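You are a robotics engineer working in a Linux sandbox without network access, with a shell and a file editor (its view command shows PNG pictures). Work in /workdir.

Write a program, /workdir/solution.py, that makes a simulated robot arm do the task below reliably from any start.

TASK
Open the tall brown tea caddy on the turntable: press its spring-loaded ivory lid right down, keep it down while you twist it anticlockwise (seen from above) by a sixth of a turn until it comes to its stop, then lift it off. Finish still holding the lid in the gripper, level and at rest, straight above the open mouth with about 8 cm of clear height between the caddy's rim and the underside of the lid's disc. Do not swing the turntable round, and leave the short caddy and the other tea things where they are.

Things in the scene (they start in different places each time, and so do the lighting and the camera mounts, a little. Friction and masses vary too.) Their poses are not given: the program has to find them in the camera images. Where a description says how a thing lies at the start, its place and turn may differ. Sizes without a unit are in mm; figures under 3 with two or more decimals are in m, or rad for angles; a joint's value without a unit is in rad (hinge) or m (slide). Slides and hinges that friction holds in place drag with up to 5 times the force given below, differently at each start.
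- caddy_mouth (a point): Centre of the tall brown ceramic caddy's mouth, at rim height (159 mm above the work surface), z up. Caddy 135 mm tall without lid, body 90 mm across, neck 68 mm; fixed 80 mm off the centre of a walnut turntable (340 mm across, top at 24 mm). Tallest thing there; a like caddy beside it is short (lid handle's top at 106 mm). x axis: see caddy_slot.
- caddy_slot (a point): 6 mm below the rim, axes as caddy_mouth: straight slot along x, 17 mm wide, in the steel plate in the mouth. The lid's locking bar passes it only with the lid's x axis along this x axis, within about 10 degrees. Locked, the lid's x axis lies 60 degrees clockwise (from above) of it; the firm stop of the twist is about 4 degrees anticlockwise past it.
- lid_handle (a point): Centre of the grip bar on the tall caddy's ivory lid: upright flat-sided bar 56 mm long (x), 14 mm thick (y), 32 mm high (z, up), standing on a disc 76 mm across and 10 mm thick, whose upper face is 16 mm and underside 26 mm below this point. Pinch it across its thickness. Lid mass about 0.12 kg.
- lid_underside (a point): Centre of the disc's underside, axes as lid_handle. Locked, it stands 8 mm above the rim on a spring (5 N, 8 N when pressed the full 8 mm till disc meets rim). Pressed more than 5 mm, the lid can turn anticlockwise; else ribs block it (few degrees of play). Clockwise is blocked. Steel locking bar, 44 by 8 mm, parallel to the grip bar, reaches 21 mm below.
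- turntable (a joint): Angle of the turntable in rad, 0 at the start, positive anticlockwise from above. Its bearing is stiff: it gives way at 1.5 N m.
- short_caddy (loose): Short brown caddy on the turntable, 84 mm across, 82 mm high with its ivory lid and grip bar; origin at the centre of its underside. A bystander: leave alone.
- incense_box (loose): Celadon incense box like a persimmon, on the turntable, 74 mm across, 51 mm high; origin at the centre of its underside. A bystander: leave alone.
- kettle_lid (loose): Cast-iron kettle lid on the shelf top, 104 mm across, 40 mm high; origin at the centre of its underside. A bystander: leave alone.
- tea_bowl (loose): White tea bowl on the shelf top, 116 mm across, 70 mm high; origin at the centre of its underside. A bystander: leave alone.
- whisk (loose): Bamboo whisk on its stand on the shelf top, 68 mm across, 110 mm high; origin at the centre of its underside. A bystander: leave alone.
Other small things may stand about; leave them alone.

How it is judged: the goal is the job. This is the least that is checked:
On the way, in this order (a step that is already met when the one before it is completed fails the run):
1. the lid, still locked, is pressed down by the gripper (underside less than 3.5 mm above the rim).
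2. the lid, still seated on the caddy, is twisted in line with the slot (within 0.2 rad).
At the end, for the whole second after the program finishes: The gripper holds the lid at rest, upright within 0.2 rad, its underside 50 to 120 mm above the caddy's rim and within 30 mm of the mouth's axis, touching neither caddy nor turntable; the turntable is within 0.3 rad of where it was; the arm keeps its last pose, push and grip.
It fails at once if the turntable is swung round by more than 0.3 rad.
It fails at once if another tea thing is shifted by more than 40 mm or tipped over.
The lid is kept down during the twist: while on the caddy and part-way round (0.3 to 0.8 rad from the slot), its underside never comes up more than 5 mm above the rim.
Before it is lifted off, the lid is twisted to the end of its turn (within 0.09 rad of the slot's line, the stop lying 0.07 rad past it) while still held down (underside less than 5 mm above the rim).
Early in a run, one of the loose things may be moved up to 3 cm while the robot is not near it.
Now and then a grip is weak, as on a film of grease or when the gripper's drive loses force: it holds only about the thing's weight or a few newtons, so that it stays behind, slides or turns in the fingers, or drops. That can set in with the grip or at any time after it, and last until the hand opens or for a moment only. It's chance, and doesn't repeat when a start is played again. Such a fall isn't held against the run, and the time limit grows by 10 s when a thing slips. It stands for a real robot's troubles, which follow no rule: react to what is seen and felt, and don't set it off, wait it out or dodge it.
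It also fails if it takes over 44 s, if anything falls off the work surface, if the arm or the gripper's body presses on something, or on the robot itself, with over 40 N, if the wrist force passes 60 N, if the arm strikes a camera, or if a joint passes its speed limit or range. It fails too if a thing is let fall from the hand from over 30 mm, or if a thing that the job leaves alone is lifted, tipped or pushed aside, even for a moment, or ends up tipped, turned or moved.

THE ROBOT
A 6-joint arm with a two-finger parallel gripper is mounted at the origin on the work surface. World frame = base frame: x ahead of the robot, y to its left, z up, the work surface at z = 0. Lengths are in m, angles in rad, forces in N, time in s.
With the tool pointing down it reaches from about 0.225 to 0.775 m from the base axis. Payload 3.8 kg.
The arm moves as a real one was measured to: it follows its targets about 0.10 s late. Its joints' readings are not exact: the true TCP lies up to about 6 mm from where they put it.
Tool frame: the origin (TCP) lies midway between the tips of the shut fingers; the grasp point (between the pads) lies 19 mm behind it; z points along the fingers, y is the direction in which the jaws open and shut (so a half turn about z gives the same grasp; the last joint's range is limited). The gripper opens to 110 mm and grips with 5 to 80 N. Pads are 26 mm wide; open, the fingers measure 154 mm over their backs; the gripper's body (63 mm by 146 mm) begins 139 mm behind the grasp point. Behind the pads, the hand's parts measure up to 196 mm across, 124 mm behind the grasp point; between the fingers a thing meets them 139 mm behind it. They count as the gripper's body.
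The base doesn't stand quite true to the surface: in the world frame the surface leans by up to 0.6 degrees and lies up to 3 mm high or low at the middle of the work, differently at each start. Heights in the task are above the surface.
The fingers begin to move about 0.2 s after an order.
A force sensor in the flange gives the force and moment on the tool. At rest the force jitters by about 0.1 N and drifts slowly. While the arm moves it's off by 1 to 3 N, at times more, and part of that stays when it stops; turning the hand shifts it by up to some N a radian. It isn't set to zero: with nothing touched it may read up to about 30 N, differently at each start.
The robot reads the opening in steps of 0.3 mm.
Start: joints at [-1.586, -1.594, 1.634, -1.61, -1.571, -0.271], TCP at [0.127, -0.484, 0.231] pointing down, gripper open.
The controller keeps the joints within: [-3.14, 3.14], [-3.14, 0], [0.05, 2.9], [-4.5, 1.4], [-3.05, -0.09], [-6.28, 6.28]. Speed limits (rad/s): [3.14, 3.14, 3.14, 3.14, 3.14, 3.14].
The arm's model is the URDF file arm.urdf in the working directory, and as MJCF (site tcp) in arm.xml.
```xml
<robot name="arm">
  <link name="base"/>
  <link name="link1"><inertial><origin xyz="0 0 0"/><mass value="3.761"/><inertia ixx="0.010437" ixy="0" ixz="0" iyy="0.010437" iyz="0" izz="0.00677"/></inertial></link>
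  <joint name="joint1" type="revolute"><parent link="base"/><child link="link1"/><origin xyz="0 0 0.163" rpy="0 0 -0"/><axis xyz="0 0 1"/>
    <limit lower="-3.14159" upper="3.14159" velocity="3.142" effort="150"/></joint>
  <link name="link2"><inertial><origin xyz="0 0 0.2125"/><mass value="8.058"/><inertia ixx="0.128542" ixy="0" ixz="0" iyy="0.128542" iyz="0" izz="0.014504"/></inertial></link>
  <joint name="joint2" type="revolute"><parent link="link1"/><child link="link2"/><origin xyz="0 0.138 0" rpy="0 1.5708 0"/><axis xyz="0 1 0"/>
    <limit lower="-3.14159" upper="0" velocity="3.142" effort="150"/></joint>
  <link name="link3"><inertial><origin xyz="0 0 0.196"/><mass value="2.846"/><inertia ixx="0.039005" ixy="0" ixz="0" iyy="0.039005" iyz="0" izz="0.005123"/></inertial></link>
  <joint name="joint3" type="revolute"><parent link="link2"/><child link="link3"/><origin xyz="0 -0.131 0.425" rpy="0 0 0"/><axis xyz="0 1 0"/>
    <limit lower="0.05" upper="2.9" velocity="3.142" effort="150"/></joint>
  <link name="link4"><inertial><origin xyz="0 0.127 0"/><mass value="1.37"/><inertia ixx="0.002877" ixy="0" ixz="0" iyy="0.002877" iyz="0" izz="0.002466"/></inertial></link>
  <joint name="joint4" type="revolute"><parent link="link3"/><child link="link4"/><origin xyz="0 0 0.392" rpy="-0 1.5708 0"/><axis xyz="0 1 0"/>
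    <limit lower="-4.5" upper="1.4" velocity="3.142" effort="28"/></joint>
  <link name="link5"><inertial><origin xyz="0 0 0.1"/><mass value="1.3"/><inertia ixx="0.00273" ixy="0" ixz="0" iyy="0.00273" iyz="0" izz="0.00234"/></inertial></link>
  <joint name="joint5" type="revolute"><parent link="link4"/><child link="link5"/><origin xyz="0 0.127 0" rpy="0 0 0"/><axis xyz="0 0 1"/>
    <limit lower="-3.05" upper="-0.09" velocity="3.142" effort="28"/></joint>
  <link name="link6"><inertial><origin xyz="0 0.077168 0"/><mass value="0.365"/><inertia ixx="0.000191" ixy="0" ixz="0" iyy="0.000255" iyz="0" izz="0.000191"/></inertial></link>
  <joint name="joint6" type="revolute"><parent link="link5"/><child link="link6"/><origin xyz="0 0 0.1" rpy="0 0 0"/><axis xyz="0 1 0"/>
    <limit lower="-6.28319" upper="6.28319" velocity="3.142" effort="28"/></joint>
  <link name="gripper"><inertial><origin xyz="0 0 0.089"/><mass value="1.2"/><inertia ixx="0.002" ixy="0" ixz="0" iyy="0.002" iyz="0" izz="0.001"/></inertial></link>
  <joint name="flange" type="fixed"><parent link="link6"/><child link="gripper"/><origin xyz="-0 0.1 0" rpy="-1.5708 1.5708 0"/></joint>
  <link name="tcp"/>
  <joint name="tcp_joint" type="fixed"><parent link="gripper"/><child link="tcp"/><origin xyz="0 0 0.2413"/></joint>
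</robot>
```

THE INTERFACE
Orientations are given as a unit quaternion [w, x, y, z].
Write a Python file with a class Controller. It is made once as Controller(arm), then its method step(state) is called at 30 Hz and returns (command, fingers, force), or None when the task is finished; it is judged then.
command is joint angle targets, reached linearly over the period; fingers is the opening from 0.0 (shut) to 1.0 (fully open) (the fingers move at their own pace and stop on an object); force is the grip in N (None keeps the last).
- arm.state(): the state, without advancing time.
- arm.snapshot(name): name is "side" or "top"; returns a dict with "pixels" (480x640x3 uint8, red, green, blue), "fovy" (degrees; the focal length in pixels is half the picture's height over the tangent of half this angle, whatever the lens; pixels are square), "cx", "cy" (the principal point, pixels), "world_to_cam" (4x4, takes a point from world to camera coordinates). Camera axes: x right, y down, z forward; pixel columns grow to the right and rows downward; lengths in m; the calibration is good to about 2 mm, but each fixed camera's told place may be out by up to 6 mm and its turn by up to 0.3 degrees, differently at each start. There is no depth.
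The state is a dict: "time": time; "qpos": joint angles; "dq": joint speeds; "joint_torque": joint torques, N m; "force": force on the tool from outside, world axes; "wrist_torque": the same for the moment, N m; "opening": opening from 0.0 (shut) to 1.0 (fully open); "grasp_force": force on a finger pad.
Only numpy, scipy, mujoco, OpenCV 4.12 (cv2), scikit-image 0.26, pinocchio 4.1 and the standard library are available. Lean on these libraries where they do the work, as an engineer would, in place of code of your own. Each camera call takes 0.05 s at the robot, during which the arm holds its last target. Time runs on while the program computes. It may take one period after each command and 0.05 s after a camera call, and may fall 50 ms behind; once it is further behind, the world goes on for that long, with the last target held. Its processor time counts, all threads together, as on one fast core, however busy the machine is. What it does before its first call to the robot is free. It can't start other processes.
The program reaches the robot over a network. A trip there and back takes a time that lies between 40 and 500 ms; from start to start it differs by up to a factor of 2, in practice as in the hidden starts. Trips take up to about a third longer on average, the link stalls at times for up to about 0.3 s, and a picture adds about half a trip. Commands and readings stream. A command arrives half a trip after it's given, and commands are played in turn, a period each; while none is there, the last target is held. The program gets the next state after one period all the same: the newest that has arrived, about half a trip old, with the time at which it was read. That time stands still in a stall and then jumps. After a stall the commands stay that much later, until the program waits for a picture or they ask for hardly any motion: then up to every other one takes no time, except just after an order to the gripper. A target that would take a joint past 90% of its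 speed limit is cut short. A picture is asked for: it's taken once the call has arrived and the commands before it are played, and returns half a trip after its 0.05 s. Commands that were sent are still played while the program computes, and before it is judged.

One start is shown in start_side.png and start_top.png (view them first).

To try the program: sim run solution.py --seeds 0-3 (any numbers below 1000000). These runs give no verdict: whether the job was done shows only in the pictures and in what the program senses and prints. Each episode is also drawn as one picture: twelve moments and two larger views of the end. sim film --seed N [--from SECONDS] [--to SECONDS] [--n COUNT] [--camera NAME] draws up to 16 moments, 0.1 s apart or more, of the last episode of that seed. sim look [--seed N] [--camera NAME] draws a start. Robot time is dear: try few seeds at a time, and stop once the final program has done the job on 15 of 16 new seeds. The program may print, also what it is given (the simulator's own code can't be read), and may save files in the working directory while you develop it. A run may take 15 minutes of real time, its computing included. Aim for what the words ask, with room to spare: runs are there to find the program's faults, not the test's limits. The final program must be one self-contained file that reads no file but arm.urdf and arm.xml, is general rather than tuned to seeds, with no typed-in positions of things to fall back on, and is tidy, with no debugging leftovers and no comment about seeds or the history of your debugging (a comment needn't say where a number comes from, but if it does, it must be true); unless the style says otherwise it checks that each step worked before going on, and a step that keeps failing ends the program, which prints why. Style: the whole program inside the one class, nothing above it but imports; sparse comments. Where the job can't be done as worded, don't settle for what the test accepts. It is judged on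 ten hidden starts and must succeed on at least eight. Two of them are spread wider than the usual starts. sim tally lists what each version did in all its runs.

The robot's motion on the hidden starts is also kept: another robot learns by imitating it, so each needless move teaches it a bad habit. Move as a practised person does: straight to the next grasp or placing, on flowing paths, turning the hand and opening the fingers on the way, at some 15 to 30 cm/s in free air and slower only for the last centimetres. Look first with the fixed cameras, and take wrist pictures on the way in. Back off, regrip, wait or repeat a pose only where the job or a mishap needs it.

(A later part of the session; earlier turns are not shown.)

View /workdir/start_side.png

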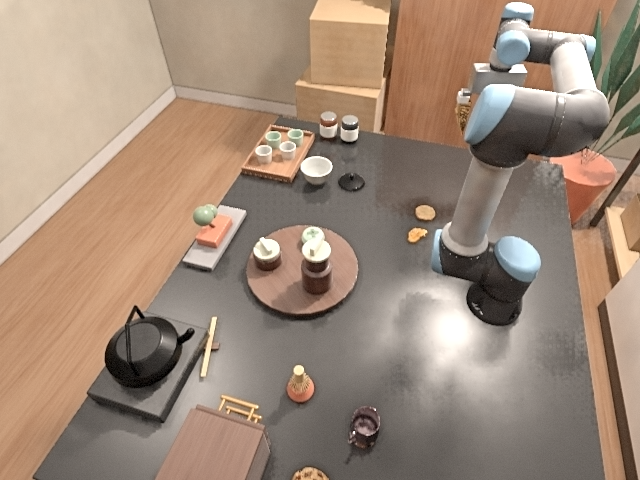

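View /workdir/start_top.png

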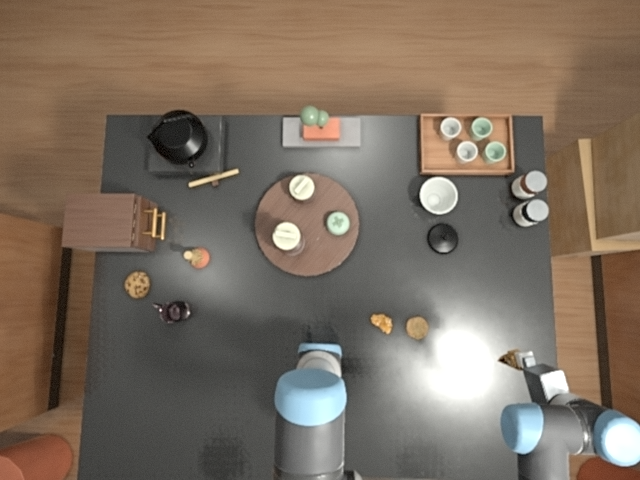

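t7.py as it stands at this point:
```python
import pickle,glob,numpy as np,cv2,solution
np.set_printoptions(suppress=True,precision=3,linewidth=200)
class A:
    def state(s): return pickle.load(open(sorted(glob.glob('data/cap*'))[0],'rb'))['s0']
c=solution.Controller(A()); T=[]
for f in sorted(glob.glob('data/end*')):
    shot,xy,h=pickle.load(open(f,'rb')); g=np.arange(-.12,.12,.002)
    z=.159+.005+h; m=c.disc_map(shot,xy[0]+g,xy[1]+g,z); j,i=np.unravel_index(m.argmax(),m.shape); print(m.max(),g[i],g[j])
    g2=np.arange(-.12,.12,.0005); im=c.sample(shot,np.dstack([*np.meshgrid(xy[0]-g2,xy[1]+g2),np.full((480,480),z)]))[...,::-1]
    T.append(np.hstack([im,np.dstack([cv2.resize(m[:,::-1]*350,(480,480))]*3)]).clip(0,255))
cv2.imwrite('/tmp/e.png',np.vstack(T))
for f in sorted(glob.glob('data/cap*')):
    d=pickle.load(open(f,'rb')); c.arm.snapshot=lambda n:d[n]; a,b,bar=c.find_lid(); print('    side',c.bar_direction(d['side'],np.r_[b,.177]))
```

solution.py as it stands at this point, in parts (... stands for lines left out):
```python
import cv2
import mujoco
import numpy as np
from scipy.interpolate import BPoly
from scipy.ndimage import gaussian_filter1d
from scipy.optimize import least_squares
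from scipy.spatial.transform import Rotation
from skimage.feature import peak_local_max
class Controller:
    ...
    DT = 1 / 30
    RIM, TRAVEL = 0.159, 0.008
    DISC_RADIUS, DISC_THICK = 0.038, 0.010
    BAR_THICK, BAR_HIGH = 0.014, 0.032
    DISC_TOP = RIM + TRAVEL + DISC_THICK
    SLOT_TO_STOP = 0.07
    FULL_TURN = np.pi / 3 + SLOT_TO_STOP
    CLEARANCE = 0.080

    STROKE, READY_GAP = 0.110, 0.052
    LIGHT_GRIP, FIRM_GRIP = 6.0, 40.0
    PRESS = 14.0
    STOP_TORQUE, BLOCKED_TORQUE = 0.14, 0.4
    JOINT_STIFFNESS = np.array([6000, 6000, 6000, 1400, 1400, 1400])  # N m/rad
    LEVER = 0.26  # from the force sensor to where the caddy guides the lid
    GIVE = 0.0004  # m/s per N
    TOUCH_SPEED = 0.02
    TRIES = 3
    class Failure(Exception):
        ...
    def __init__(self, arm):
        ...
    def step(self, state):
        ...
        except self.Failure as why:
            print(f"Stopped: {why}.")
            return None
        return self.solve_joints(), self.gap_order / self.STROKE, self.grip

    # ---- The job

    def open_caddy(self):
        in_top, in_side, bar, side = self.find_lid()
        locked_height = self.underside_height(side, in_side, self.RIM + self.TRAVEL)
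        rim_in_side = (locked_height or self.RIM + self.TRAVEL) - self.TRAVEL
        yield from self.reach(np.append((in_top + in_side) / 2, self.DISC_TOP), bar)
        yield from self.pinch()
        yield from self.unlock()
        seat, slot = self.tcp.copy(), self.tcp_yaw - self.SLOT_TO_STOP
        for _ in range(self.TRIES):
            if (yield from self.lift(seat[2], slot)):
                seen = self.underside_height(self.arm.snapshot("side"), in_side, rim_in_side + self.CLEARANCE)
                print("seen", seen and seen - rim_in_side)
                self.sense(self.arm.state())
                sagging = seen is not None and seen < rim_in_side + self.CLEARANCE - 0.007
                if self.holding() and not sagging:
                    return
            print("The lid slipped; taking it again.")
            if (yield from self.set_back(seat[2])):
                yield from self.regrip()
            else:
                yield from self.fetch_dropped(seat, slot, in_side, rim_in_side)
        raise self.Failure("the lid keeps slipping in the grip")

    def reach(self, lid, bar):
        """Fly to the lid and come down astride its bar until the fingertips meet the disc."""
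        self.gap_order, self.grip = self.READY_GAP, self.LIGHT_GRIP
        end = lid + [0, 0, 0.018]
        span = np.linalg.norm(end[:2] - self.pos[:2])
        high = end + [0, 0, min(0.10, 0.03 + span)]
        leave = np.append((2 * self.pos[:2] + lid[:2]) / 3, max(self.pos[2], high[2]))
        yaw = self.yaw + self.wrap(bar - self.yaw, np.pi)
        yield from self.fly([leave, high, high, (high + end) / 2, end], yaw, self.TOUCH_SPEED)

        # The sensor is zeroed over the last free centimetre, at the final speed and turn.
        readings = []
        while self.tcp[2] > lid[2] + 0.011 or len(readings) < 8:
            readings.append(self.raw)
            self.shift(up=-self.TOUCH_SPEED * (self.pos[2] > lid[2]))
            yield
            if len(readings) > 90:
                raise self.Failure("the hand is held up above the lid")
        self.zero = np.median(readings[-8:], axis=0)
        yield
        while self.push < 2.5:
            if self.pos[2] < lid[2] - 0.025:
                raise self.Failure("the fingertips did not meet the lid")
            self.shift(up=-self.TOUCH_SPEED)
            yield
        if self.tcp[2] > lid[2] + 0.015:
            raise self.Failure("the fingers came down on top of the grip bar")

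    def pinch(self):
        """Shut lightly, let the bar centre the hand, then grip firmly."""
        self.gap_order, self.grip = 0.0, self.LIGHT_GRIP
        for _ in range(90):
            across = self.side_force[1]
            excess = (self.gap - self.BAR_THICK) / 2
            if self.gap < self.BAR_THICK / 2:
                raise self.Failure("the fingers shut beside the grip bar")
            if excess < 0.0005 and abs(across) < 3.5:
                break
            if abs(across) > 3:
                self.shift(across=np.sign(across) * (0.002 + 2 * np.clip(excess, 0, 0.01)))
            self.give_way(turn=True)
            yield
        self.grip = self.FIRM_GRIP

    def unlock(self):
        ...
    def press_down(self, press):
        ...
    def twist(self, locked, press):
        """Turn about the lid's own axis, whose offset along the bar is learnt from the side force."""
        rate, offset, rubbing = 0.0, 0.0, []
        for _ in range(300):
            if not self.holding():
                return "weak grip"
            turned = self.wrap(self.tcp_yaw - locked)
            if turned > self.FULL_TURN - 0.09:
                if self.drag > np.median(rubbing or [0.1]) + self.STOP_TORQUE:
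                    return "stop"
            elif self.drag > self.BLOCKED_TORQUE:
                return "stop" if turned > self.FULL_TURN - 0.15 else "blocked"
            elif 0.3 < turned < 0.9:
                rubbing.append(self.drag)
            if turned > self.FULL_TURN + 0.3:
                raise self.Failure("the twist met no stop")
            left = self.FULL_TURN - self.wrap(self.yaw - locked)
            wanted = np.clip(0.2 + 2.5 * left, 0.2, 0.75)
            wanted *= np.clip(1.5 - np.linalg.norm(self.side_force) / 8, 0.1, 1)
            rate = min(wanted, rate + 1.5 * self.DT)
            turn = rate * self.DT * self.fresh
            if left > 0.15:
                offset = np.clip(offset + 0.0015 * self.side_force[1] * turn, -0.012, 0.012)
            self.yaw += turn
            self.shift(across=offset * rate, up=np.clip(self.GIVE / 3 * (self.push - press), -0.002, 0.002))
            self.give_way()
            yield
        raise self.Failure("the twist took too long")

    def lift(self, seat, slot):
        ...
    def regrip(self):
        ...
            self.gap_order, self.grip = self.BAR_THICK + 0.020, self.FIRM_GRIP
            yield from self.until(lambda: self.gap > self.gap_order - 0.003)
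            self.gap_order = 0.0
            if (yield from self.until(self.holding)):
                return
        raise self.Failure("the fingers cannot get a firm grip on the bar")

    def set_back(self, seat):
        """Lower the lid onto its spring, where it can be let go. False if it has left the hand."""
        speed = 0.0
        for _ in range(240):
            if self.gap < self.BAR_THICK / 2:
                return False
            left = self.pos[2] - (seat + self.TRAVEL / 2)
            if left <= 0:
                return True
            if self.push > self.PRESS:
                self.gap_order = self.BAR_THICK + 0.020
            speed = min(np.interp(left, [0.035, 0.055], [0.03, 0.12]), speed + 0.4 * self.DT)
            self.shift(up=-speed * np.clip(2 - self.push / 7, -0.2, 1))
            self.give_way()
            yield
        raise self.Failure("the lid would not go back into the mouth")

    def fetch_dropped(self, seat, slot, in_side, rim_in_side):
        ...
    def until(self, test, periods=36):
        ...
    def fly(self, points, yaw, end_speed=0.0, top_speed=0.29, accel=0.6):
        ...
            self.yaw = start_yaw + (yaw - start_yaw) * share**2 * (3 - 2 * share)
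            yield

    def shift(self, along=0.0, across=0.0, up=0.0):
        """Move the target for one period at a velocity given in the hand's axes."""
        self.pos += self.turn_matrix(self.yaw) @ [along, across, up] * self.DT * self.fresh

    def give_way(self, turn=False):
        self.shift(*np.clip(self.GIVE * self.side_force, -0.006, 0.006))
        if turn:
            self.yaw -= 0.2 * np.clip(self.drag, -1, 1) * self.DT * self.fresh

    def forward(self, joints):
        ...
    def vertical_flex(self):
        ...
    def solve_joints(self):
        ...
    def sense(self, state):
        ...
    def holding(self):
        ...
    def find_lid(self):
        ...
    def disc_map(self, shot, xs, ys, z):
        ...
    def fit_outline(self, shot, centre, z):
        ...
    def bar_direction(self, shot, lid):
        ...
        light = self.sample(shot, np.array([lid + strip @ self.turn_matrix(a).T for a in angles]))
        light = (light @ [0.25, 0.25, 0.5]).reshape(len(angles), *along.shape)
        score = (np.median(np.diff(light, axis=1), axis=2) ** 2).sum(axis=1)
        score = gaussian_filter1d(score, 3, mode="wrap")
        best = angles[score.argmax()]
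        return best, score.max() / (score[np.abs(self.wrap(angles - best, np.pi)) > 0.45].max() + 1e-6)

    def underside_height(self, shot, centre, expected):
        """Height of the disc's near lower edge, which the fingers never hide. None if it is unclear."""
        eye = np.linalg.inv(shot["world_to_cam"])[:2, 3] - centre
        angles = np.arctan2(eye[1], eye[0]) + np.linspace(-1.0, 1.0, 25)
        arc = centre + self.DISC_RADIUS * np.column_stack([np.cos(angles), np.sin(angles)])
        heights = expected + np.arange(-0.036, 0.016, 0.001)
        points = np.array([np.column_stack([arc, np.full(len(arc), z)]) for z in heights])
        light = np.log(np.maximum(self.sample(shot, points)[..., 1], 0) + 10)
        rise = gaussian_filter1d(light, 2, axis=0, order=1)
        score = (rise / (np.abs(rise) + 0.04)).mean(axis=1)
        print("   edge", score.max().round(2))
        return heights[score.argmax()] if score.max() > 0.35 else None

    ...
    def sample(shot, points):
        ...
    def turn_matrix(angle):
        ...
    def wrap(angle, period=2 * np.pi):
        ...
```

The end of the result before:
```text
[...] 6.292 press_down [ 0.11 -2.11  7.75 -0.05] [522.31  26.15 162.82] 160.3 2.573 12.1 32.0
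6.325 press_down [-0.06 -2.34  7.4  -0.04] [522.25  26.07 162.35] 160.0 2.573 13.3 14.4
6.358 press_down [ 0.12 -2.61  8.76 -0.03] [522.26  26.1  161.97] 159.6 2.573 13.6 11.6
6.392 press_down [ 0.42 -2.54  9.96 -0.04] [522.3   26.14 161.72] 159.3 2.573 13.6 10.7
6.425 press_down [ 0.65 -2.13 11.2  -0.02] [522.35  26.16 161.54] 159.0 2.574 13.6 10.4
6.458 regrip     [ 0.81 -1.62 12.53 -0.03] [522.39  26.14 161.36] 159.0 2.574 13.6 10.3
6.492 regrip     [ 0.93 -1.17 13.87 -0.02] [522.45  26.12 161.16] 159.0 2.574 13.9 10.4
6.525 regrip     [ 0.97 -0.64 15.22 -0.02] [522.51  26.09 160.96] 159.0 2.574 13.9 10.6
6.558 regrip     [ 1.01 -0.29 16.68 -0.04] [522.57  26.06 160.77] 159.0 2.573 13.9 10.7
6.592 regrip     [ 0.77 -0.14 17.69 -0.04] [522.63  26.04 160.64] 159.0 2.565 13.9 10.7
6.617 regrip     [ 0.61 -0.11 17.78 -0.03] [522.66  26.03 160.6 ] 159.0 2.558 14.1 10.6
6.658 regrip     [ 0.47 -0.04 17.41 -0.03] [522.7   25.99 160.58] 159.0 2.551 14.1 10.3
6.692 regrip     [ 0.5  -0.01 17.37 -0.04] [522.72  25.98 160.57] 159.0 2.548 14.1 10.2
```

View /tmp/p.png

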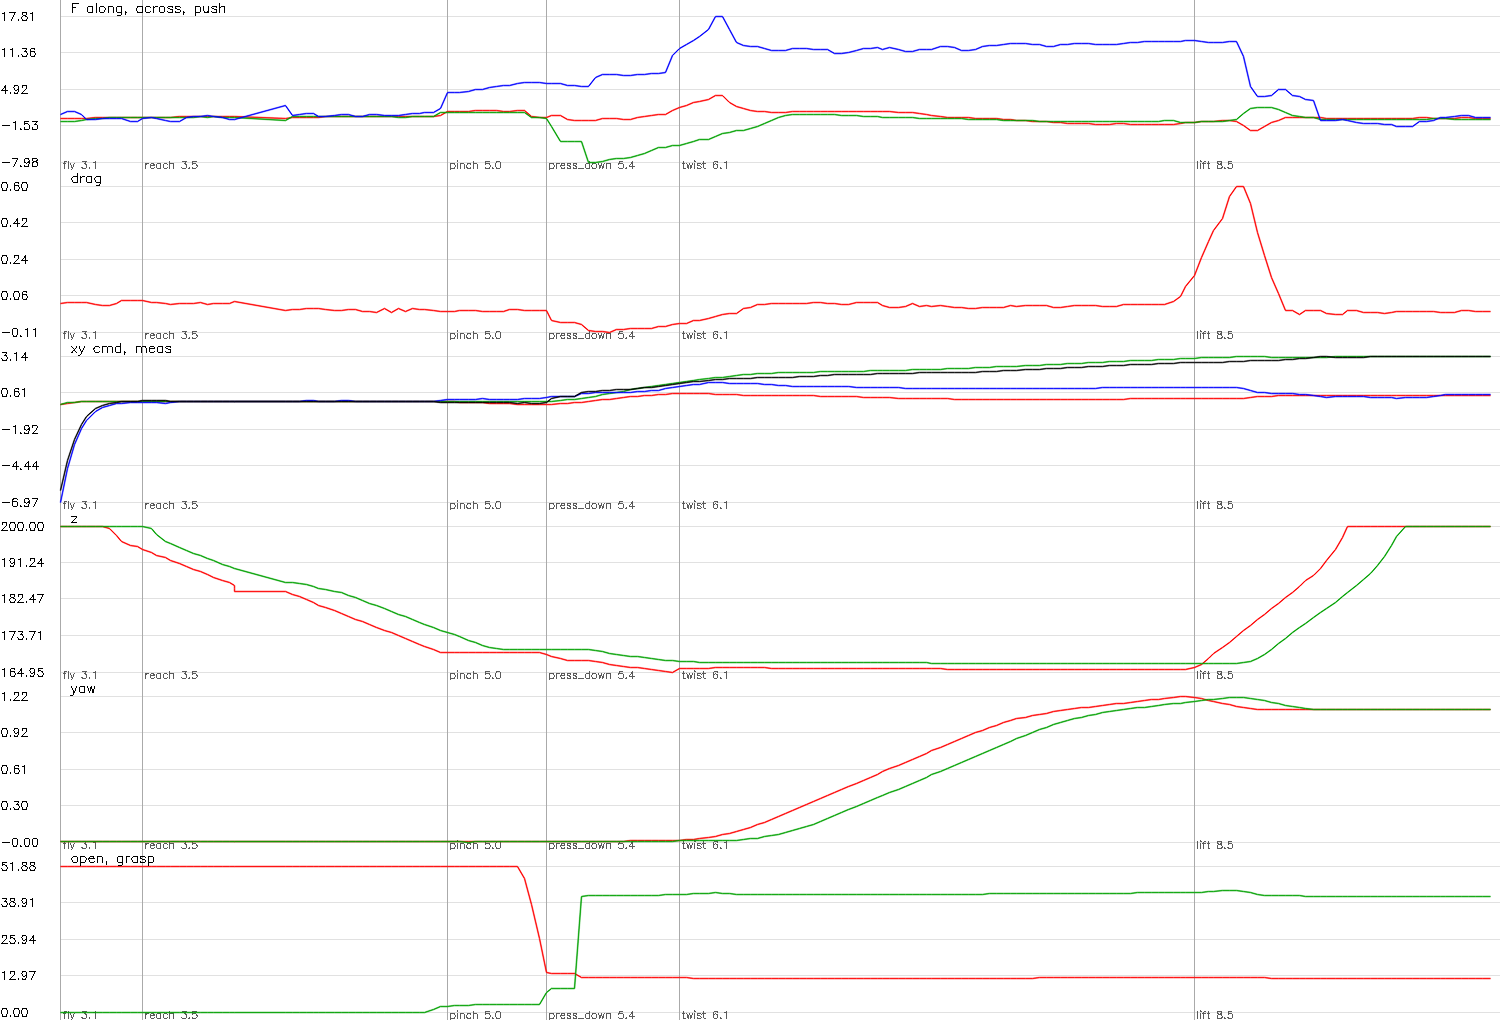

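```bash
cd /workdir; python - <<'E'
s=open('solution.py').read()
s=s.replace('''        self.gap_order, self.grip = 0.0, self.LIGHT_GRIP
        for _ in range(90):''','''        self.gap_order, self.grip = 0.0, self.LIGHT_GRIP
        centred = 0
        for _ in range(90):''').replace('''            if excess < 0.0005 and abs(across) < 3.5:
                break''','''            centred = centred + 1 if excess < 0.0005 and abs(across) < 4 else 0
            if centred >= 3:
                break''')
open('solution.py','w').write(s)
E
cat > drop.py <<'E'
_B2=Controller
class Controller(_B2):
    n=0; z0=None
    def tamper(self,out):
        if self.phase()=='lift' and self.z0 is None: self.z0=self.tcp[2]
        if self.z0 is not None and self.n<LEN and (self.n or self.pos[2]-self.z0>H):
            self.n+=1; return out[0],0.0165/0.11,out[2]
        return out
E
for p in "0.079 7 6" "0.045 7 7" "0.012 7 8"; do set -- $p; (cat solution.py wrap.py drop.py; echo "H=$1; LEN=$2") > dev.py; sim run dev.py --seeds $3; done
```

```text
seed 6: ran (18.9 s)
  peaks (forces smoothed over 0.04 s; joint_speed as a share of its limit): {'wrist_N': 18.26, 'joint_speed': 0.35}
  printed:
    lid [-0.12  0.77  0.03] [0.5075 0.0407] [0.51   0.0415] 1.344 17.8
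       edge 0.79
       edge 0.03
    seen None
    The lid slipped; taking it again.
       edge 0.8
    dropped seen 0.007000000000000006
    The lid slipped; taking it again.
       edge 0.55
    seen 0.08700000000000005
    Done: the lid is held above the open caddy.
    data/log_1799213561380282252.pkl
    fly 0.00-3.37
    reach      4.69 side 0.1 push 0.5..0.6 drag 0.00..0.02 | p [508.7  41.1 175.9] yaw 1.344 gap 51.9 gf 0..1
    pinch      5.33 side 3.3 push 2.9..6.2 drag -0.01..0.01 | p [508.7  41.1 169.4] yaw 1.344 gap 13.9 gf 2..8
    press_down 6.03 side 1.8 push 6.0..10.4 drag -0.02..-0.00 | p [507.9  41.2 167.8] yaw 1.344 gap 12.1 gf 8..41
    twist      8.23 side 12.9 push 12.2..18.4 drag -0.18..0.06 | p [508.   43.4 167.9] yaw 2.452 gap 11.8 gf 41..42
    lift       9.72 side 14.7 push -2.8..13.4 drag -0.24..0.06 | p [508.6  44.8 246.7] yaw 2.389 gap 12.1 gf 41..41
    set_back   10.09 side 0.8 push -0.8..-0.3 drag -0.24..-0.24 | p [508.5  44.8 247.9] yaw 2.389 gap 8.3 gf 0..0
    fly 10.12-10.32
    until      11.52 side 0.8 push -0.5..0.2 drag -0.24..-0.22 | p [508.1  43.5 248.9] yaw 2.389 gap 51.9 gf 0..0
    fly 11.56-12.22
    reach      13.53 side 0.5 push -0.4..0.5 drag 0.01..0.01 | p [508.1  43.4 176.8] yaw 2.389 gap 51.9 gf 0..2
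    pinch      14.09 side 1.6 push 2.8..5.1 drag -0.01..0.02 | p [508.1  43.3 171.7] yaw 2.389 gap 13.6 gf 2..8
    until      16.06 side 1.1 push 4.6..5.0 drag -0.01..0.01 | p [508.   43.2 171.7] yaw 2.389 gap 19.9 gf 2..2
    lift       17.42 side 1.2 push -2.7..5.1 drag -0.01..0.01 | p [507.7  43.3 246.4] yaw 2.389 gap 11.8 gf 38..40
seed 6 drawn, picture: /workdir/pics/film_25_6.png
1 run
seed 7: ran (16.22 s)
  peaks (forces smoothed over 0.04 s; joint_speed as a share of its limit): {'wrist_N': 22.52, 'joint_speed': 0.51}
  printed:
    lid [0.03 0.74 0.38] [0.6355 0.0593] [0.6403 0.0614] 0.367 145.4
       edge 0.74
    The lid slipped; taking it again.
       edge 0.56
    dropped seen 0.0030000000000000027
       edge 0.61
    seen 0.07800000000000004
    Done: the lid is held above the open caddy.
    data/log_1799213580579649945.pkl
    fly 0.00-3.64
    reach      4.91 side 0.0 push 0.7..0.7 drag 0.00..0.00 | p [637.9  60.4 175.7] yaw 0.367 gap 51.9 gf 0..2
    pinch      5.97 side 7.4 push 3.5..6.0 drag -0.07..0.00 | p [637.3  62.4 170.8] yaw 0.371 gap 14.1 gf 2..8
    press_down 6.51 side 4.1 push 5.0..9.5 drag -0.05..-0.03 | p [636.9  63.6 167.6] yaw 0.376 gap 12.1 gf 8..41
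    twist      8.68 side 7.8 push 12.5..22.3 drag -0.07..0.11 | p [635.8  64.5 167.5] yaw 1.495 gap 12.1 gf 41..41
    lift       9.81 side 10.1 push -2.6..17.6 drag -0.12..0.18 | p [634.2  64.5 223.8] yaw 1.432 gap 12.1 gf 41..41
    set_back   10.10 side 0.9 push -1.6..0.9 drag -0.11..-0.10 | p [634.3  64.5 241.6] yaw 1.432 gap 8.3 gf 0..0
    fly 10.14-10.61
    until      11.81 side 0.8 push -0.5..0.9 drag -0.12..-0.09 | p [635.8  64.5 248.5] yaw 1.432 gap 51.9 gf 0..0
    fly 11.83-12.71
    reach      13.27 side 5.6 push 3.6..6.0 drag -0.07..0.03 | p [635.8  65.  186.4] yaw 1.432 gap 52.1 gf 0..4
    pinch      13.74 side 6.2 push -4.1..5.9 drag -0.02..0.04 | p [635.6  65.  182.8] yaw 1.431 gap 13.6 gf 0..6
    until      13.81 side 2.4 push -4.3..-4.3 drag -0.02..-0.02 | p [635.6  65.  182.7] yaw 1.431 gap 13.6 gf 6..6
    lift       14.74 side 2.4 push -5.9..-3.9 drag -0.03..-0.01 | p [636.1  64.7 245.9] yaw 1.432 gap 11.8 gf 40..40
seed 7 drawn, picture: /workdir/pics/film_26_7.png
1 run
seed 8: stopped at 12.07 s: the force at the wrist passed 60 N (12.07 s)
  peaks (forces smoothed over 0.04 s; joint_speed as a share of its limit): {'wrist_N': 60.02, 'joint_speed': 0.5}
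  printed:
    lid [-0.09  0.74  0.05] [ 0.4872 -0.0464] [ 0.4832 -0.0526] 0.733 61.8
       edge 0.68
    The lid slipped; taking it again.
seed 8 drawn, picture: /workdir/pics/film_27_8.png
1 run
```

```bash
cd /workdir; sim film --seed 8 --from 8.8 --to 12.07 --n 16 --camera side; sim film --seed 7 --from 9.6 --to 14.2 --n 16 --camera side; python -c "
import cv2,glob
for f in sorted(glob.glob('pics/*'),key=__import__('os').path.getmtime)[-2:]: print(f,cv2.imread(f).shape)"
```

```text
picture: /workdir/pics/part_0_8.png
picture: /workdir/pics/part_1_7.png
pics/part_0_8.png (900, 1200, 3)
pics/part_1_7.png (900, 1200, 3)
```

```bash
cd /workdir; cat > crop.py <<'E'
import cv2,sys,numpy as np
im=cv2.imread(sys.argv[1]); x,y=map(int,sys.argv[2:4])
T=[[cv2.resize(im[r*225+y-45:r*225+y+35,c*300+x-40:c*300+x+40],None,fx=3.5,fy=3.5,interpolation=cv2.INTER_CUBIC) for c in range(4)] for r in range(4)]
cv2.imwrite(sys.argv[4],np.vstack([np.hstack(t) for t in T]))
E
python crop.py pics/part_0_8.png 165 100 /tmp/a.png; python crop.py pics/part_1_7.png 130 105 /tmp/b.png
```

View /tmp/a.png

View /tmp/b.png

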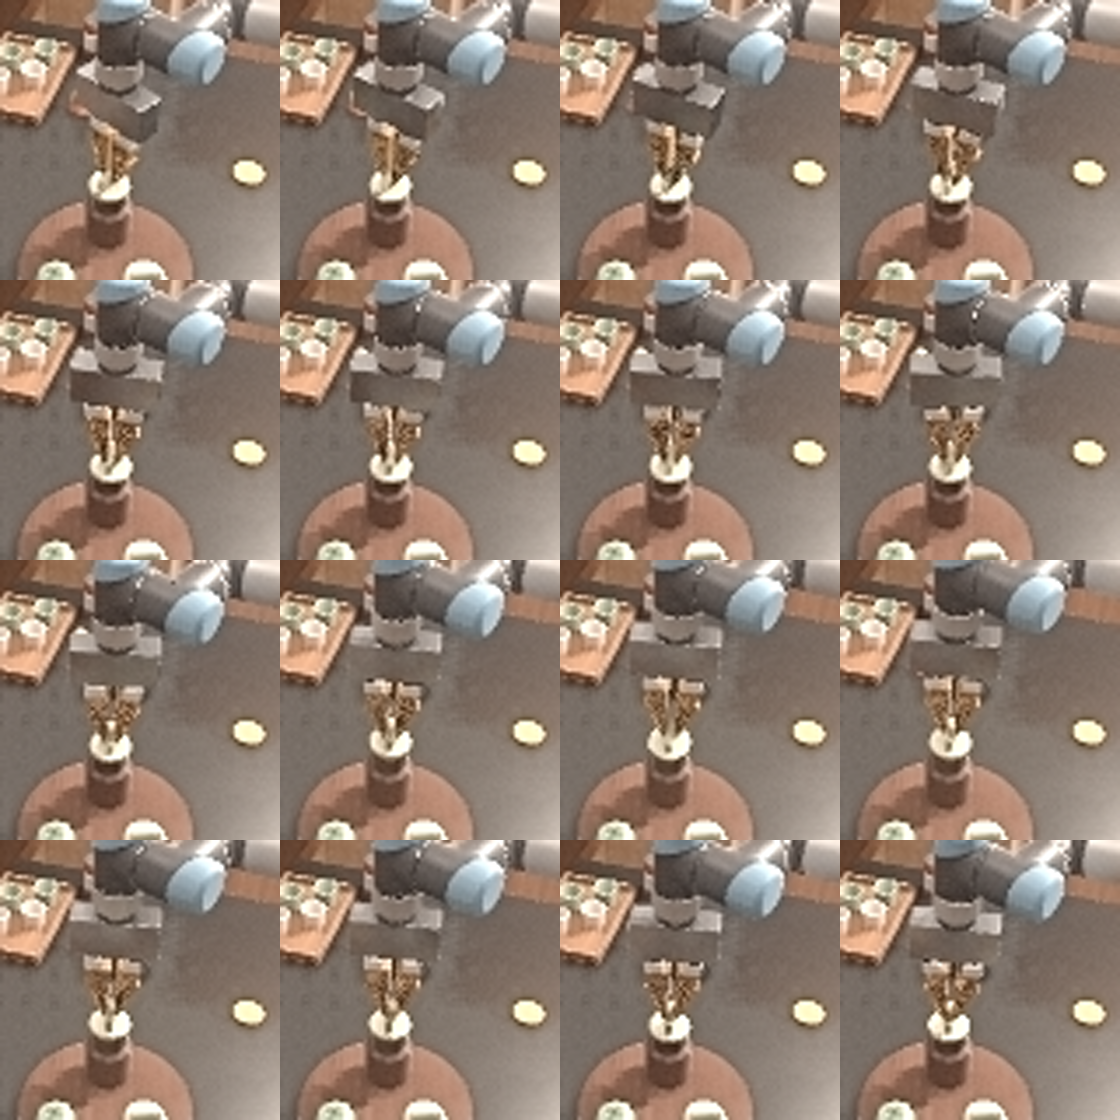

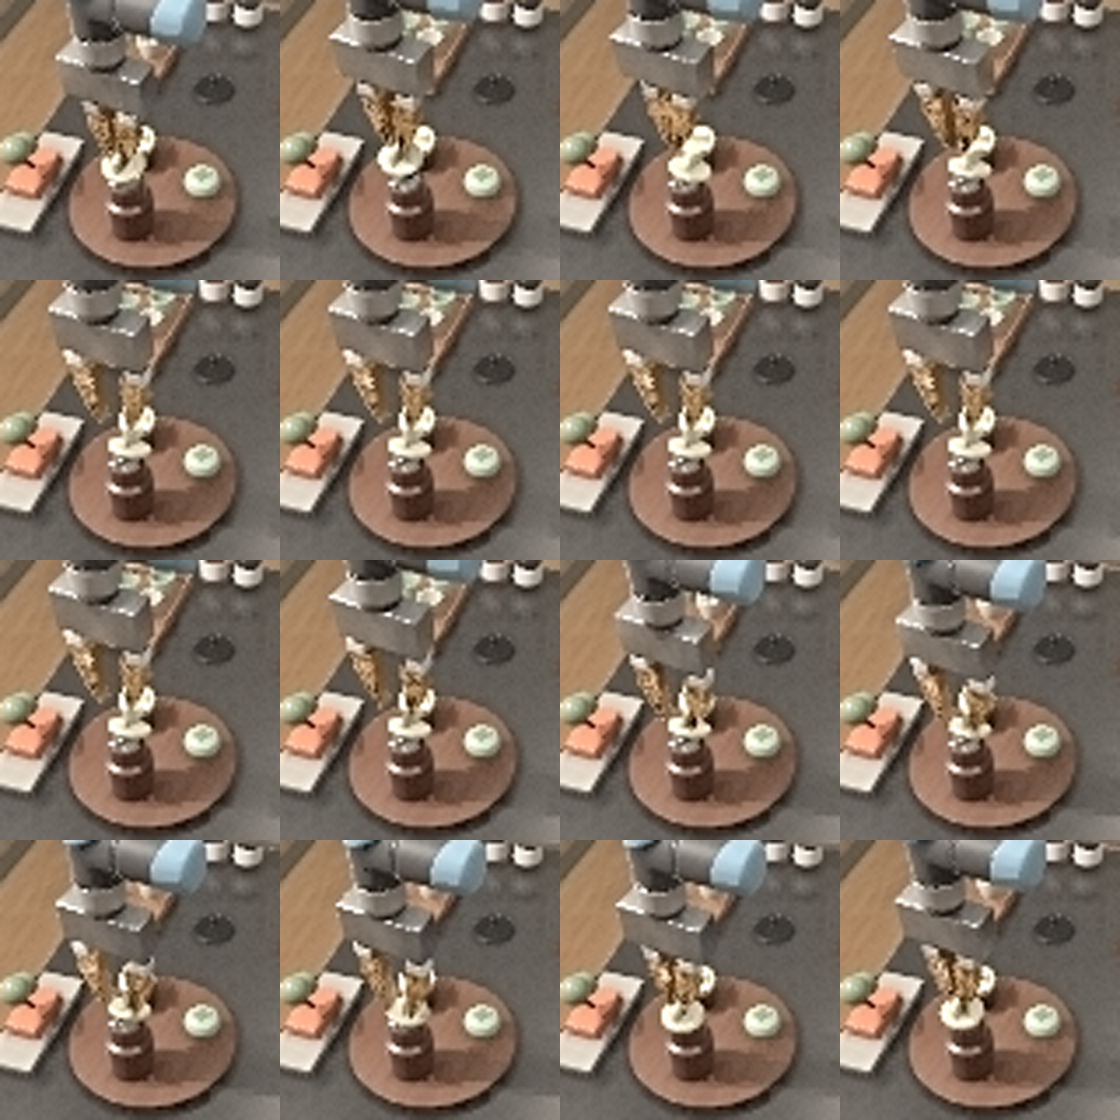

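```bash
cd /workdir; python - <<'E'
s=open('solution.py').read()
a=s.index("    def open_caddy"); b=s.index("    def reach")
s=s[:a]+'''    def open_caddy(self):
        in_top, in_side, bar, side = self.find_lid()
        # The side camera's own reading of the rim cancels its mounting error later on.
        locked = self.RIM + self.TRAVEL
        goal = (self.underside_height(side, in_side, locked) or locked) - self.TRAVEL + self.CLEARANCE
        yield from self.reach(np.append((in_top + in_side) / 2, self.DISC_TOP), bar)
        yield from self.pinch()
        yield from self.unlock()
        seat, slot = self.tcp[2], self.tcp_yaw - self.SLOT_TO_STOP
        for attempt in range(self.TRIES):
            if attempt:
                print("The lid slipped; taking it again.")
                yield from self.take_again(seat, in_side)
            if (yield from self.lift(seat, slot)):
                seen = self.underside_height(self.arm.snapshot("side"), in_side, goal)
                print("seen", seen and seen - goal)
                self.sense(self.arm.state())
                if self.holding() and (seen is None or seen > goal - 0.007):
                    return
        raise self.Failure("the lid keeps slipping in the grip")

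'''+s[b:]
s=s.replace('''            self.shift(up=-self.TOUCH_SPEED * (self.pos[2] > lid[2]))
''','''            self.creep_down(self.TOUCH_SPEED * (self.pos[2] > lid[2]))
''').replace('''            self.shift(up=-self.TOUCH_SPEED)
''','''            self.creep_down(self.TOUCH_SPEED)
''').replace('''        if self.tcp[2] > lid[2] + 0.015:
            raise self.Failure("the fingers came down on top of the grip bar")
''','').replace('''        while self.push < 2.5:
            if self.pos[2] < lid[2] - 0.025:
                raise self.Failure("the fingertips did not meet the lid")
            self.creep_down(self.TOUCH_SPEED)
            yield
''','''        for _ in range(120):
            if self.push > 2.5:
                return
            self.creep_down(self.TOUCH_SPEED * (self.pos[2] > lid[2] - 0.020))
            yield
        raise self.Failure("the fingertips did not meet the lid")
''')
s=s.replace("    def give_way(",'''    def creep_down(self, speed):
        """Descend, but never far ahead of the hand, however late the link runs."""
        if self.pos[2] > self.tcp[2] - 0.0055:
            self.shift(up=-speed)

    def give_way(''')
a=s.index("            turned = self.wrap(self.tcp_yaw - locked)"); b=s.index("            if turned > self.FULL_TURN + 0.3")
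s=s[:a]+'''            # The moment reading drifts as the hand turns, so it is judged against the recent rubbing.
            turned = self.wrap(self.tcp_yaw - locked)
            history.append((turned, self.drag))
            behind = min(turned, self.FULL_TURN - 0.1) - 0.05
            rubbing = [drag for angle, drag in history if behind - 0.2 < angle < behind]
            rise = self.drag - (np.median(rubbing) if rubbing else free_drag)
            if turned > self.FULL_TURN - 0.09 and rise > self.STOP_TORQUE:
                return "stop"
            if rise > self.BLOCKED_TORQUE:
                return "stop" if turned > self.FULL_TURN - 0.13 else "blocked"
'''+s[b:]
s=s.replace("rate, offset, rubbing = 0.0, 0.0, []","rate, offset, history, free_drag = 0.0, 0.0, [], self.drag")
a=s.index("    def set_back"); b=s.index("    def until")
s=s[:a]+'''    def take_again(self, seat, in_side):
        """Put the lid back if it is still in the hand, let go, and grip it afresh down at its disc."""
        self.grip = self.LIGHT_GRIP
        yield from self.lower(seat)
        dropped = self.gap < self.BAR_THICK / 2
        self.gap_order, self.grip = self.READY_GAP, self.FIRM_GRIP
        yield from self.until(lambda: self.gap > self.READY_GAP - 0.003)
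        if dropped and not self.lid_on_caddy(in_side):
            raise self.Failure("the lid has fallen off the caddy")
        yield from self.lower(seat)
        yield from self.pinch()
        if not (yield from self.until(self.holding)):
            yield from self.regrip()

    def lower(self, seat):
        """Go down until the spring is half pressed, something solid is met or the lid drops out."""
        speed = 0.0
        for _ in range(240):
            left = self.pos[2] - (seat + self.TRAVEL / 2)
            if left <= 0 or self.push > self.PRESS or self.gap < self.BAR_THICK / 2:
                return
            speed = min(np.interp(left, [0.035, 0.050], [self.TOUCH_SPEED, 0.10]), speed + 0.4 * self.DT)
            if left > 0.035:
                self.shift(up=-speed)
            else:
                self.creep_down(speed)
            self.give_way()
            yield
        raise self.Failure("the hand cannot get back down to the caddy")

'''+s[b:]
s=s.replace("    def underside_height",'''    def lid_on_caddy(self, in_side):
        """Whether the side camera sees ivory just over the mouth; a dropped lid may lie there tilted."""
        return True

    def underside_height''').replace("READY_GAP = 0.110, 0.052","READY_GAP = 0.110, 0.054")
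open('solution.py','w').write(s)
E
cat > t10.py <<'E'
import pickle,glob,numpy as np,cv2,solution
class A:
    def state(s): return pickle.load(open(sorted(glob.glob('data/cap*'))[0],'rb'))['s0']
c=solution.Controller(A()); T=[]
S=[pickle.load(open(f,'rb'))[:2] for f in sorted(glob.glob('data/end*'))+sorted(glob.glob('data/drop*'))]
for f in sorted(glob.glob('data/cap*'))[:4]:
    d=pickle.load(open(f,'rb')); c.arm.snapshot=lambda n:d[n]; a,b,bar,s=c.find_lid(); S.append((s,b))
for shot,xy in S:
    g=np.arange(-.07,.07,.002); z=.177; m=c.disc_map(shot,xy[0]+g,xy[1]+g,z)[22:-22,22:-22]
    g2=np.arange(-.07,.07,.0005); im=c.sample(shot,np.dstack([*np.meshgrid(xy[0]-g2,xy[1]+g2),np.full((280,280),z)]))
    q=im[90:190,90:190].reshape(-1,3); r=q[:,1]/q[:,0]; bl=q[:,2]/q[:,1]
    print(m.max().round(2),np.median(q,0),((r>.92)&(r<1.04)&(bl<.93)).mean()); T.append(im[...,::-1].clip(0,255).astype(np.uint8))
cv2.imwrite('/tmp/e.png',np.vstack([np.hstack(T[:4]),np.hstack(T[4:8])]))
E
python t10.py | grep -v ^lid
```

View /tmp/e.png

```text
0.37 [51.436096 44.55172  40.54922 ] 0.0347
0.27 [188.99341 171.83554 157.59375] 0.1322
0.69 [102.15181  93.54019  75.65431] 0.4139
0.38 [205.31552 196.55148 171.16115] 0.8417
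0.65 [255.     255.     241.2026] 0.286
0.71 [255.      254.99997 229.36047] 0.9369
0.68 [255.      254.99998 231.74103] 0.694
0.73 [130.51991  122.10591  101.358765] 0.9841
```

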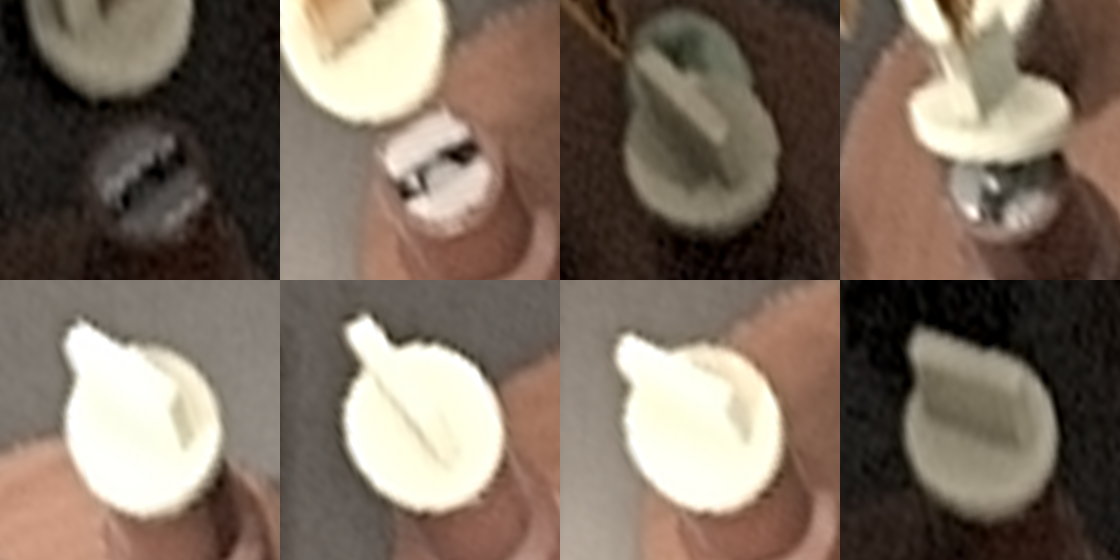

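```bash
cd /workdir; python - <<'E'
s=open('solution.py').read()
a=s.index("    def lid_on_caddy"); b=s.index("    def underside_height"); s=s[:a]+s[b:]
s=s.replace("take_again(seat, in_side)","take_again(seat)").replace("take_again(self, seat, in_side)","take_again(self, seat)")
s=s.replace("        dropped = self.gap < self.BAR_THICK / 2\n","").replace('''        if dropped and not self.lid_on_caddy(in_side):
            raise self.Failure("the lid has fallen off the caddy")
''','').replace("the fingers shut beside the grip bar","the fingers found no grip bar over the caddy")
open('solution.py','w').write(s)
E
for p in "0.012 7 8" "0.045 7 7" "0.03 3 9" "0.07 12 10"; do set -- $p; (cat solution.py wrap.py drop.py; echo "H=$1; LEN=$2") > dev.py; sim run dev.py --seeds $3; done
```

```text
seed 8: ran (17.32 s)
  peaks (forces smoothed over 0.04 s; joint_speed as a share of its limit): {'wrist_N': 31.81, 'joint_speed': 0.5}
  printed:
    lid [-0.09  0.74  0.05] [ 0.4872 -0.0464] [ 0.4832 -0.0526] 0.733 61.8
       edge 0.68
    The lid slipped; taking it again.
       edge 0.6
    seen 0.0030000000000000304
    Done: the lid is held above the open caddy.
    data/log_1799213775635698179.pkl
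    fly 0.00-3.04
    reach      4.62 side 0.8 push -0.1..1.9 drag -0.00..0.00 | p [485.3 -49.5 172.6] yaw 0.733 gap 53.9 gf 0..2
    pinch      6.68 side 6.1 push 1.9..5.3 drag -0.11..0.00 | p [482.4 -46.7 168.5] yaw 0.753 gap 14.9 gf 2..7
    press_down 7.28 side 8.6 push 1.9..9.5 drag -0.14..-0.04 | p [481.8 -46.  165.3] yaw 0.764 gap 12.3 gf 6..41
    twist      9.55 side 11.7 push 11.2..20.1 drag -0.08..0.07 | p [483.7 -43.5 165.2] yaw 1.800 gap 12.1 gf 41..41
    lift       10.25 side 12.1 push -2.1..13.6 drag -0.14..0.16 | p [484.2 -43.2 180.8] yaw 1.751 gap 12.1 gf 41..41
    lower      11.45 side 4.9 push -1.3..10.4 drag -0.15..-0.10 | p [485.  -44.1 175.2] yaw 1.750 gap 13.3 gf 0..6
    until      12.01 side 6.6 push 4.8..31.7 drag -0.16..-0.10 | p [484.7 -44.  169.6] yaw 1.750 gap 47.3 gf 2..3
    pinch      12.61 side 1.6 push 4.8..5.3 drag -0.14..-0.12 | p [484.6 -44.1 169.5] yaw 1.758 gap 13.6 gf 3..8
    until      14.55 side 1.4 push 4.5..5.1 drag -0.14..-0.12 | p [484.6 -44.1 169.5] yaw 1.766 gap 14.4 gf 2..3
    lift       15.84 side 1.5 push -2.7..4.5 drag -0.15..-0.12 | p [484.5 -44.2 244. ] yaw 1.750 gap 11.8 gf 40..40
seed 8 drawn, picture: /workdir/pics/film_28_8.png
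1 run
seed 7: ran (14.88 s)
  peaks (forces smoothed over 0.04 s; joint_speed as a share of its limit): {'wrist_N': 21.67, 'joint_speed': 0.51}
  printed:
    lid [0.03 0.74 0.38] [0.6355 0.0593] [0.6403 0.0614] 0.367 145.4
       edge 0.74
    The lid slipped; taking it again.
    Stopped: the fingers found no grip bar over the caddy.
    data/log_1799213795623590876.pkl
    fly 0.00-3.64
    reach      4.97 side 0.0 push 0.2..0.3 drag 0.00..0.00 | p [637.9  60.3 175.8] yaw 0.367 gap 53.9 gf 0..1
    pinch      5.94 side 6.1 push 2.6..5.6 drag -0.03..0.00 | p [637.3  62.5 172.1] yaw 0.369 gap 13.9 gf 2..8
    press_down 6.51 side 5.4 push 4.9..9.8 drag -0.04..-0.01 | p [636.9  63.7 167.8] yaw 0.372 gap 12.1 gf 8..41
    twist      8.61 side 8.4 push 12.4..21.3 drag -0.08..0.05 | p [636.2  64.3 167.7] yaw 1.483 gap 12.1 gf 41..41
    lift       9.71 side 7.8 push -2.8..16.8 drag -0.12..0.14 | p [634.7  64.4 222.6] yaw 1.419 gap 12.1 gf 40..40
    lower      10.00 side 0.9 push -1.6..1.5 drag -0.11..-0.10 | p [634.9  64.4 238.4] yaw 1.419 gap 9.8 gf 0..0
    until      10.47 side 0.8 push -1.5..0.5 drag -0.11..-0.09 | p [634.7  64.4 223.2] yaw 1.419 gap 48.6 gf 0..0
    lower      12.87 side 0.9 push -0.6..0.7 drag -0.11..-0.09 | p [634.1  64.2 176.6] yaw 1.419 gap 53.9 gf 0..0
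    pinch      13.41 side 0.9 push 0.2..0.4 drag -0.11..-0.10 | p [633.9  64.2 171. ] yaw 1.425 gap 9.3 gf 0..0
seed 7 drawn, picture: /workdir/pics/film_29_7.png
1 run
seed 9: ran (17.86 s)
  peaks (forces smoothed over 0.04 s; joint_speed as a share of its limit): {'wrist_N': 29.43, 'joint_speed': 0.5}
  printed:
    lid [ 0.72 -0.18  0.28] [0.5229 0.0039] [0.5146 0.0177] 0.663 99.7
       edge 0.69
    The lid slipped; taking it again.
       edge 0.75
    seen -0.005999999999999978
    Done: the lid is held above the open caddy.
    data/log_1799213830664122229.pkl
    fly 0.00-3.23
    reach      4.64 side 0.1 push 0.2..0.7 drag -0.01..0.00 | p [518.8  10.8 172.2] yaw 0.663 gap 53.9 gf 0..2
    pinch      5.13 side 2.2 push 4.0..5.4 drag -0.01..0.02 | p [519.   10.6 168.8] yaw 0.663 gap 13.6 gf 2..8
    press_down 6.17 side 2.9 push 5.2..10.7 drag -0.04..0.02 | p [519.7  10.  162.8] yaw 0.666 gap 11.8 gf 8..43
    twist      8.47 side 11.0 push 12.8..19.4 drag -0.02..0.36 | p [516.4   9.8 162.8] yaw 1.744 gap 12.1 gf 43..43
    lift       9.47 side 9.6 push -2.7..17.1 drag 0.13..0.49 | p [514.5  10.  203.1] yaw 1.684 gap 11.8 gf 42..42
    lower      9.61 side 0.1 push -2.2..-0.7 drag 0.14..0.14 | p [514.8   9.9 221.9] yaw 1.684 gap 11.6 gf 0..0
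    until      10.11 side 0.2 push -0.4..1.7 drag 0.13..0.15 | p [514.7   9.9 225.1] yaw 1.684 gap 50.4 gf 0..0
    lower      12.24 side 2.6 push -1.2..8.8 drag 0.13..0.15 | p [515.2  10.  174.1] yaw 1.684 gap 53.9 gf 0..8
    pinch      15.00 side 13.0 push 4.4..28.8 drag -0.06..0.19 | p [514.8  15.2 170. ] yaw 1.635 gap 13.6 gf 2..8
    until      15.14 side 2.8 push 3.9..4.1 drag 0.12..0.14 | p [514.4  15.2 170. ] yaw 1.631 gap 13.6 gf 8..8
    lift       16.37 side 1.9 push -2.3..4.2 drag 0.12..0.15 | p [514.1  15.  241.4] yaw 1.684 gap 11.8 gf 40..40
seed 9 drawn, picture: /workdir/pics/film_30_9.png
1 run
seed 10: ran (22.47 s)
  peaks (forces smoothed over 0.04 s; joint_speed as a share of its limit): {'wrist_N': 20.9, 'joint_speed': 0.24}
  printed:
    lid [-0.14  0.7   0.19] [ 0.5864 -0.0623] [ 0.5837 -0.0523] 3.072 67.8
       edge 0.66
    The lid slipped; taking it again.
    Stopped: the fingers cannot get a firm grip on the bar.
    data/log_1799213869374609377.pkl
    fly 0.00-3.27
    reach      4.68 side 0.5 push -0.4..1.0 drag -0.02..0.00 | p [585.1 -57.3 173.6] yaw 3.072 gap 53.9 gf 0..2
    pinch      5.17 side 1.2 push 2.6..4.1 drag -0.02..-0.01 | p [585.3 -57.3 170.2] yaw 3.072 gap 13.6 gf 2..8
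    press_down 6.35 side 2.2 push 4.1..10.2 drag -0.02..0.00 | p [585.4 -57.2 165.7] yaw 3.074 gap 11.8 gf 8..42
    twist      8.68 side 4.2 push 12.0..20.5 drag -0.02..0.50 | p [585.5 -55.6 165.9] yaw -2.067 gap 12.1 gf 42..43
    lift       10.08 side 3.3 push -3.4..14.6 drag 0.41..0.90 | p [584.8 -55.3 242.6] yaw -2.131 gap 11.8 gf 41..41
    lower      10.54 side 1.0 push -1.6..-0.1 drag 0.41..0.43 | p [584.7 -55.4 236.2] yaw -2.131 gap 7.1 gf 0..0
    until      11.12 side 1.1 push -0.8..-0.1 drag 0.41..0.43 | p [584.5 -55.4 211.8] yaw -2.131 gap 50.4 gf 0..0
    lower      13.25 side 15.3 push -0.8..6.7 drag 0.40..0.50 | p [583.1 -54.4 174.2] yaw -2.130 gap 54.1 gf 0..6
    pinch      16.25 side 18.9 push 3.0..7.1 drag 0.27..0.53 | p [577.3 -48.9 170.1] yaw -2.330 gap 46.3 gf 2..7
    until      21.05 side 5.6 push 3.6..4.4 drag 0.22..0.27 | p [577.1 -48.4 169.8] yaw -2.345 gap 43.6 gf 7..42
seed 10 drawn, picture: /workdir/pics/film_31_10.png
1 run
```

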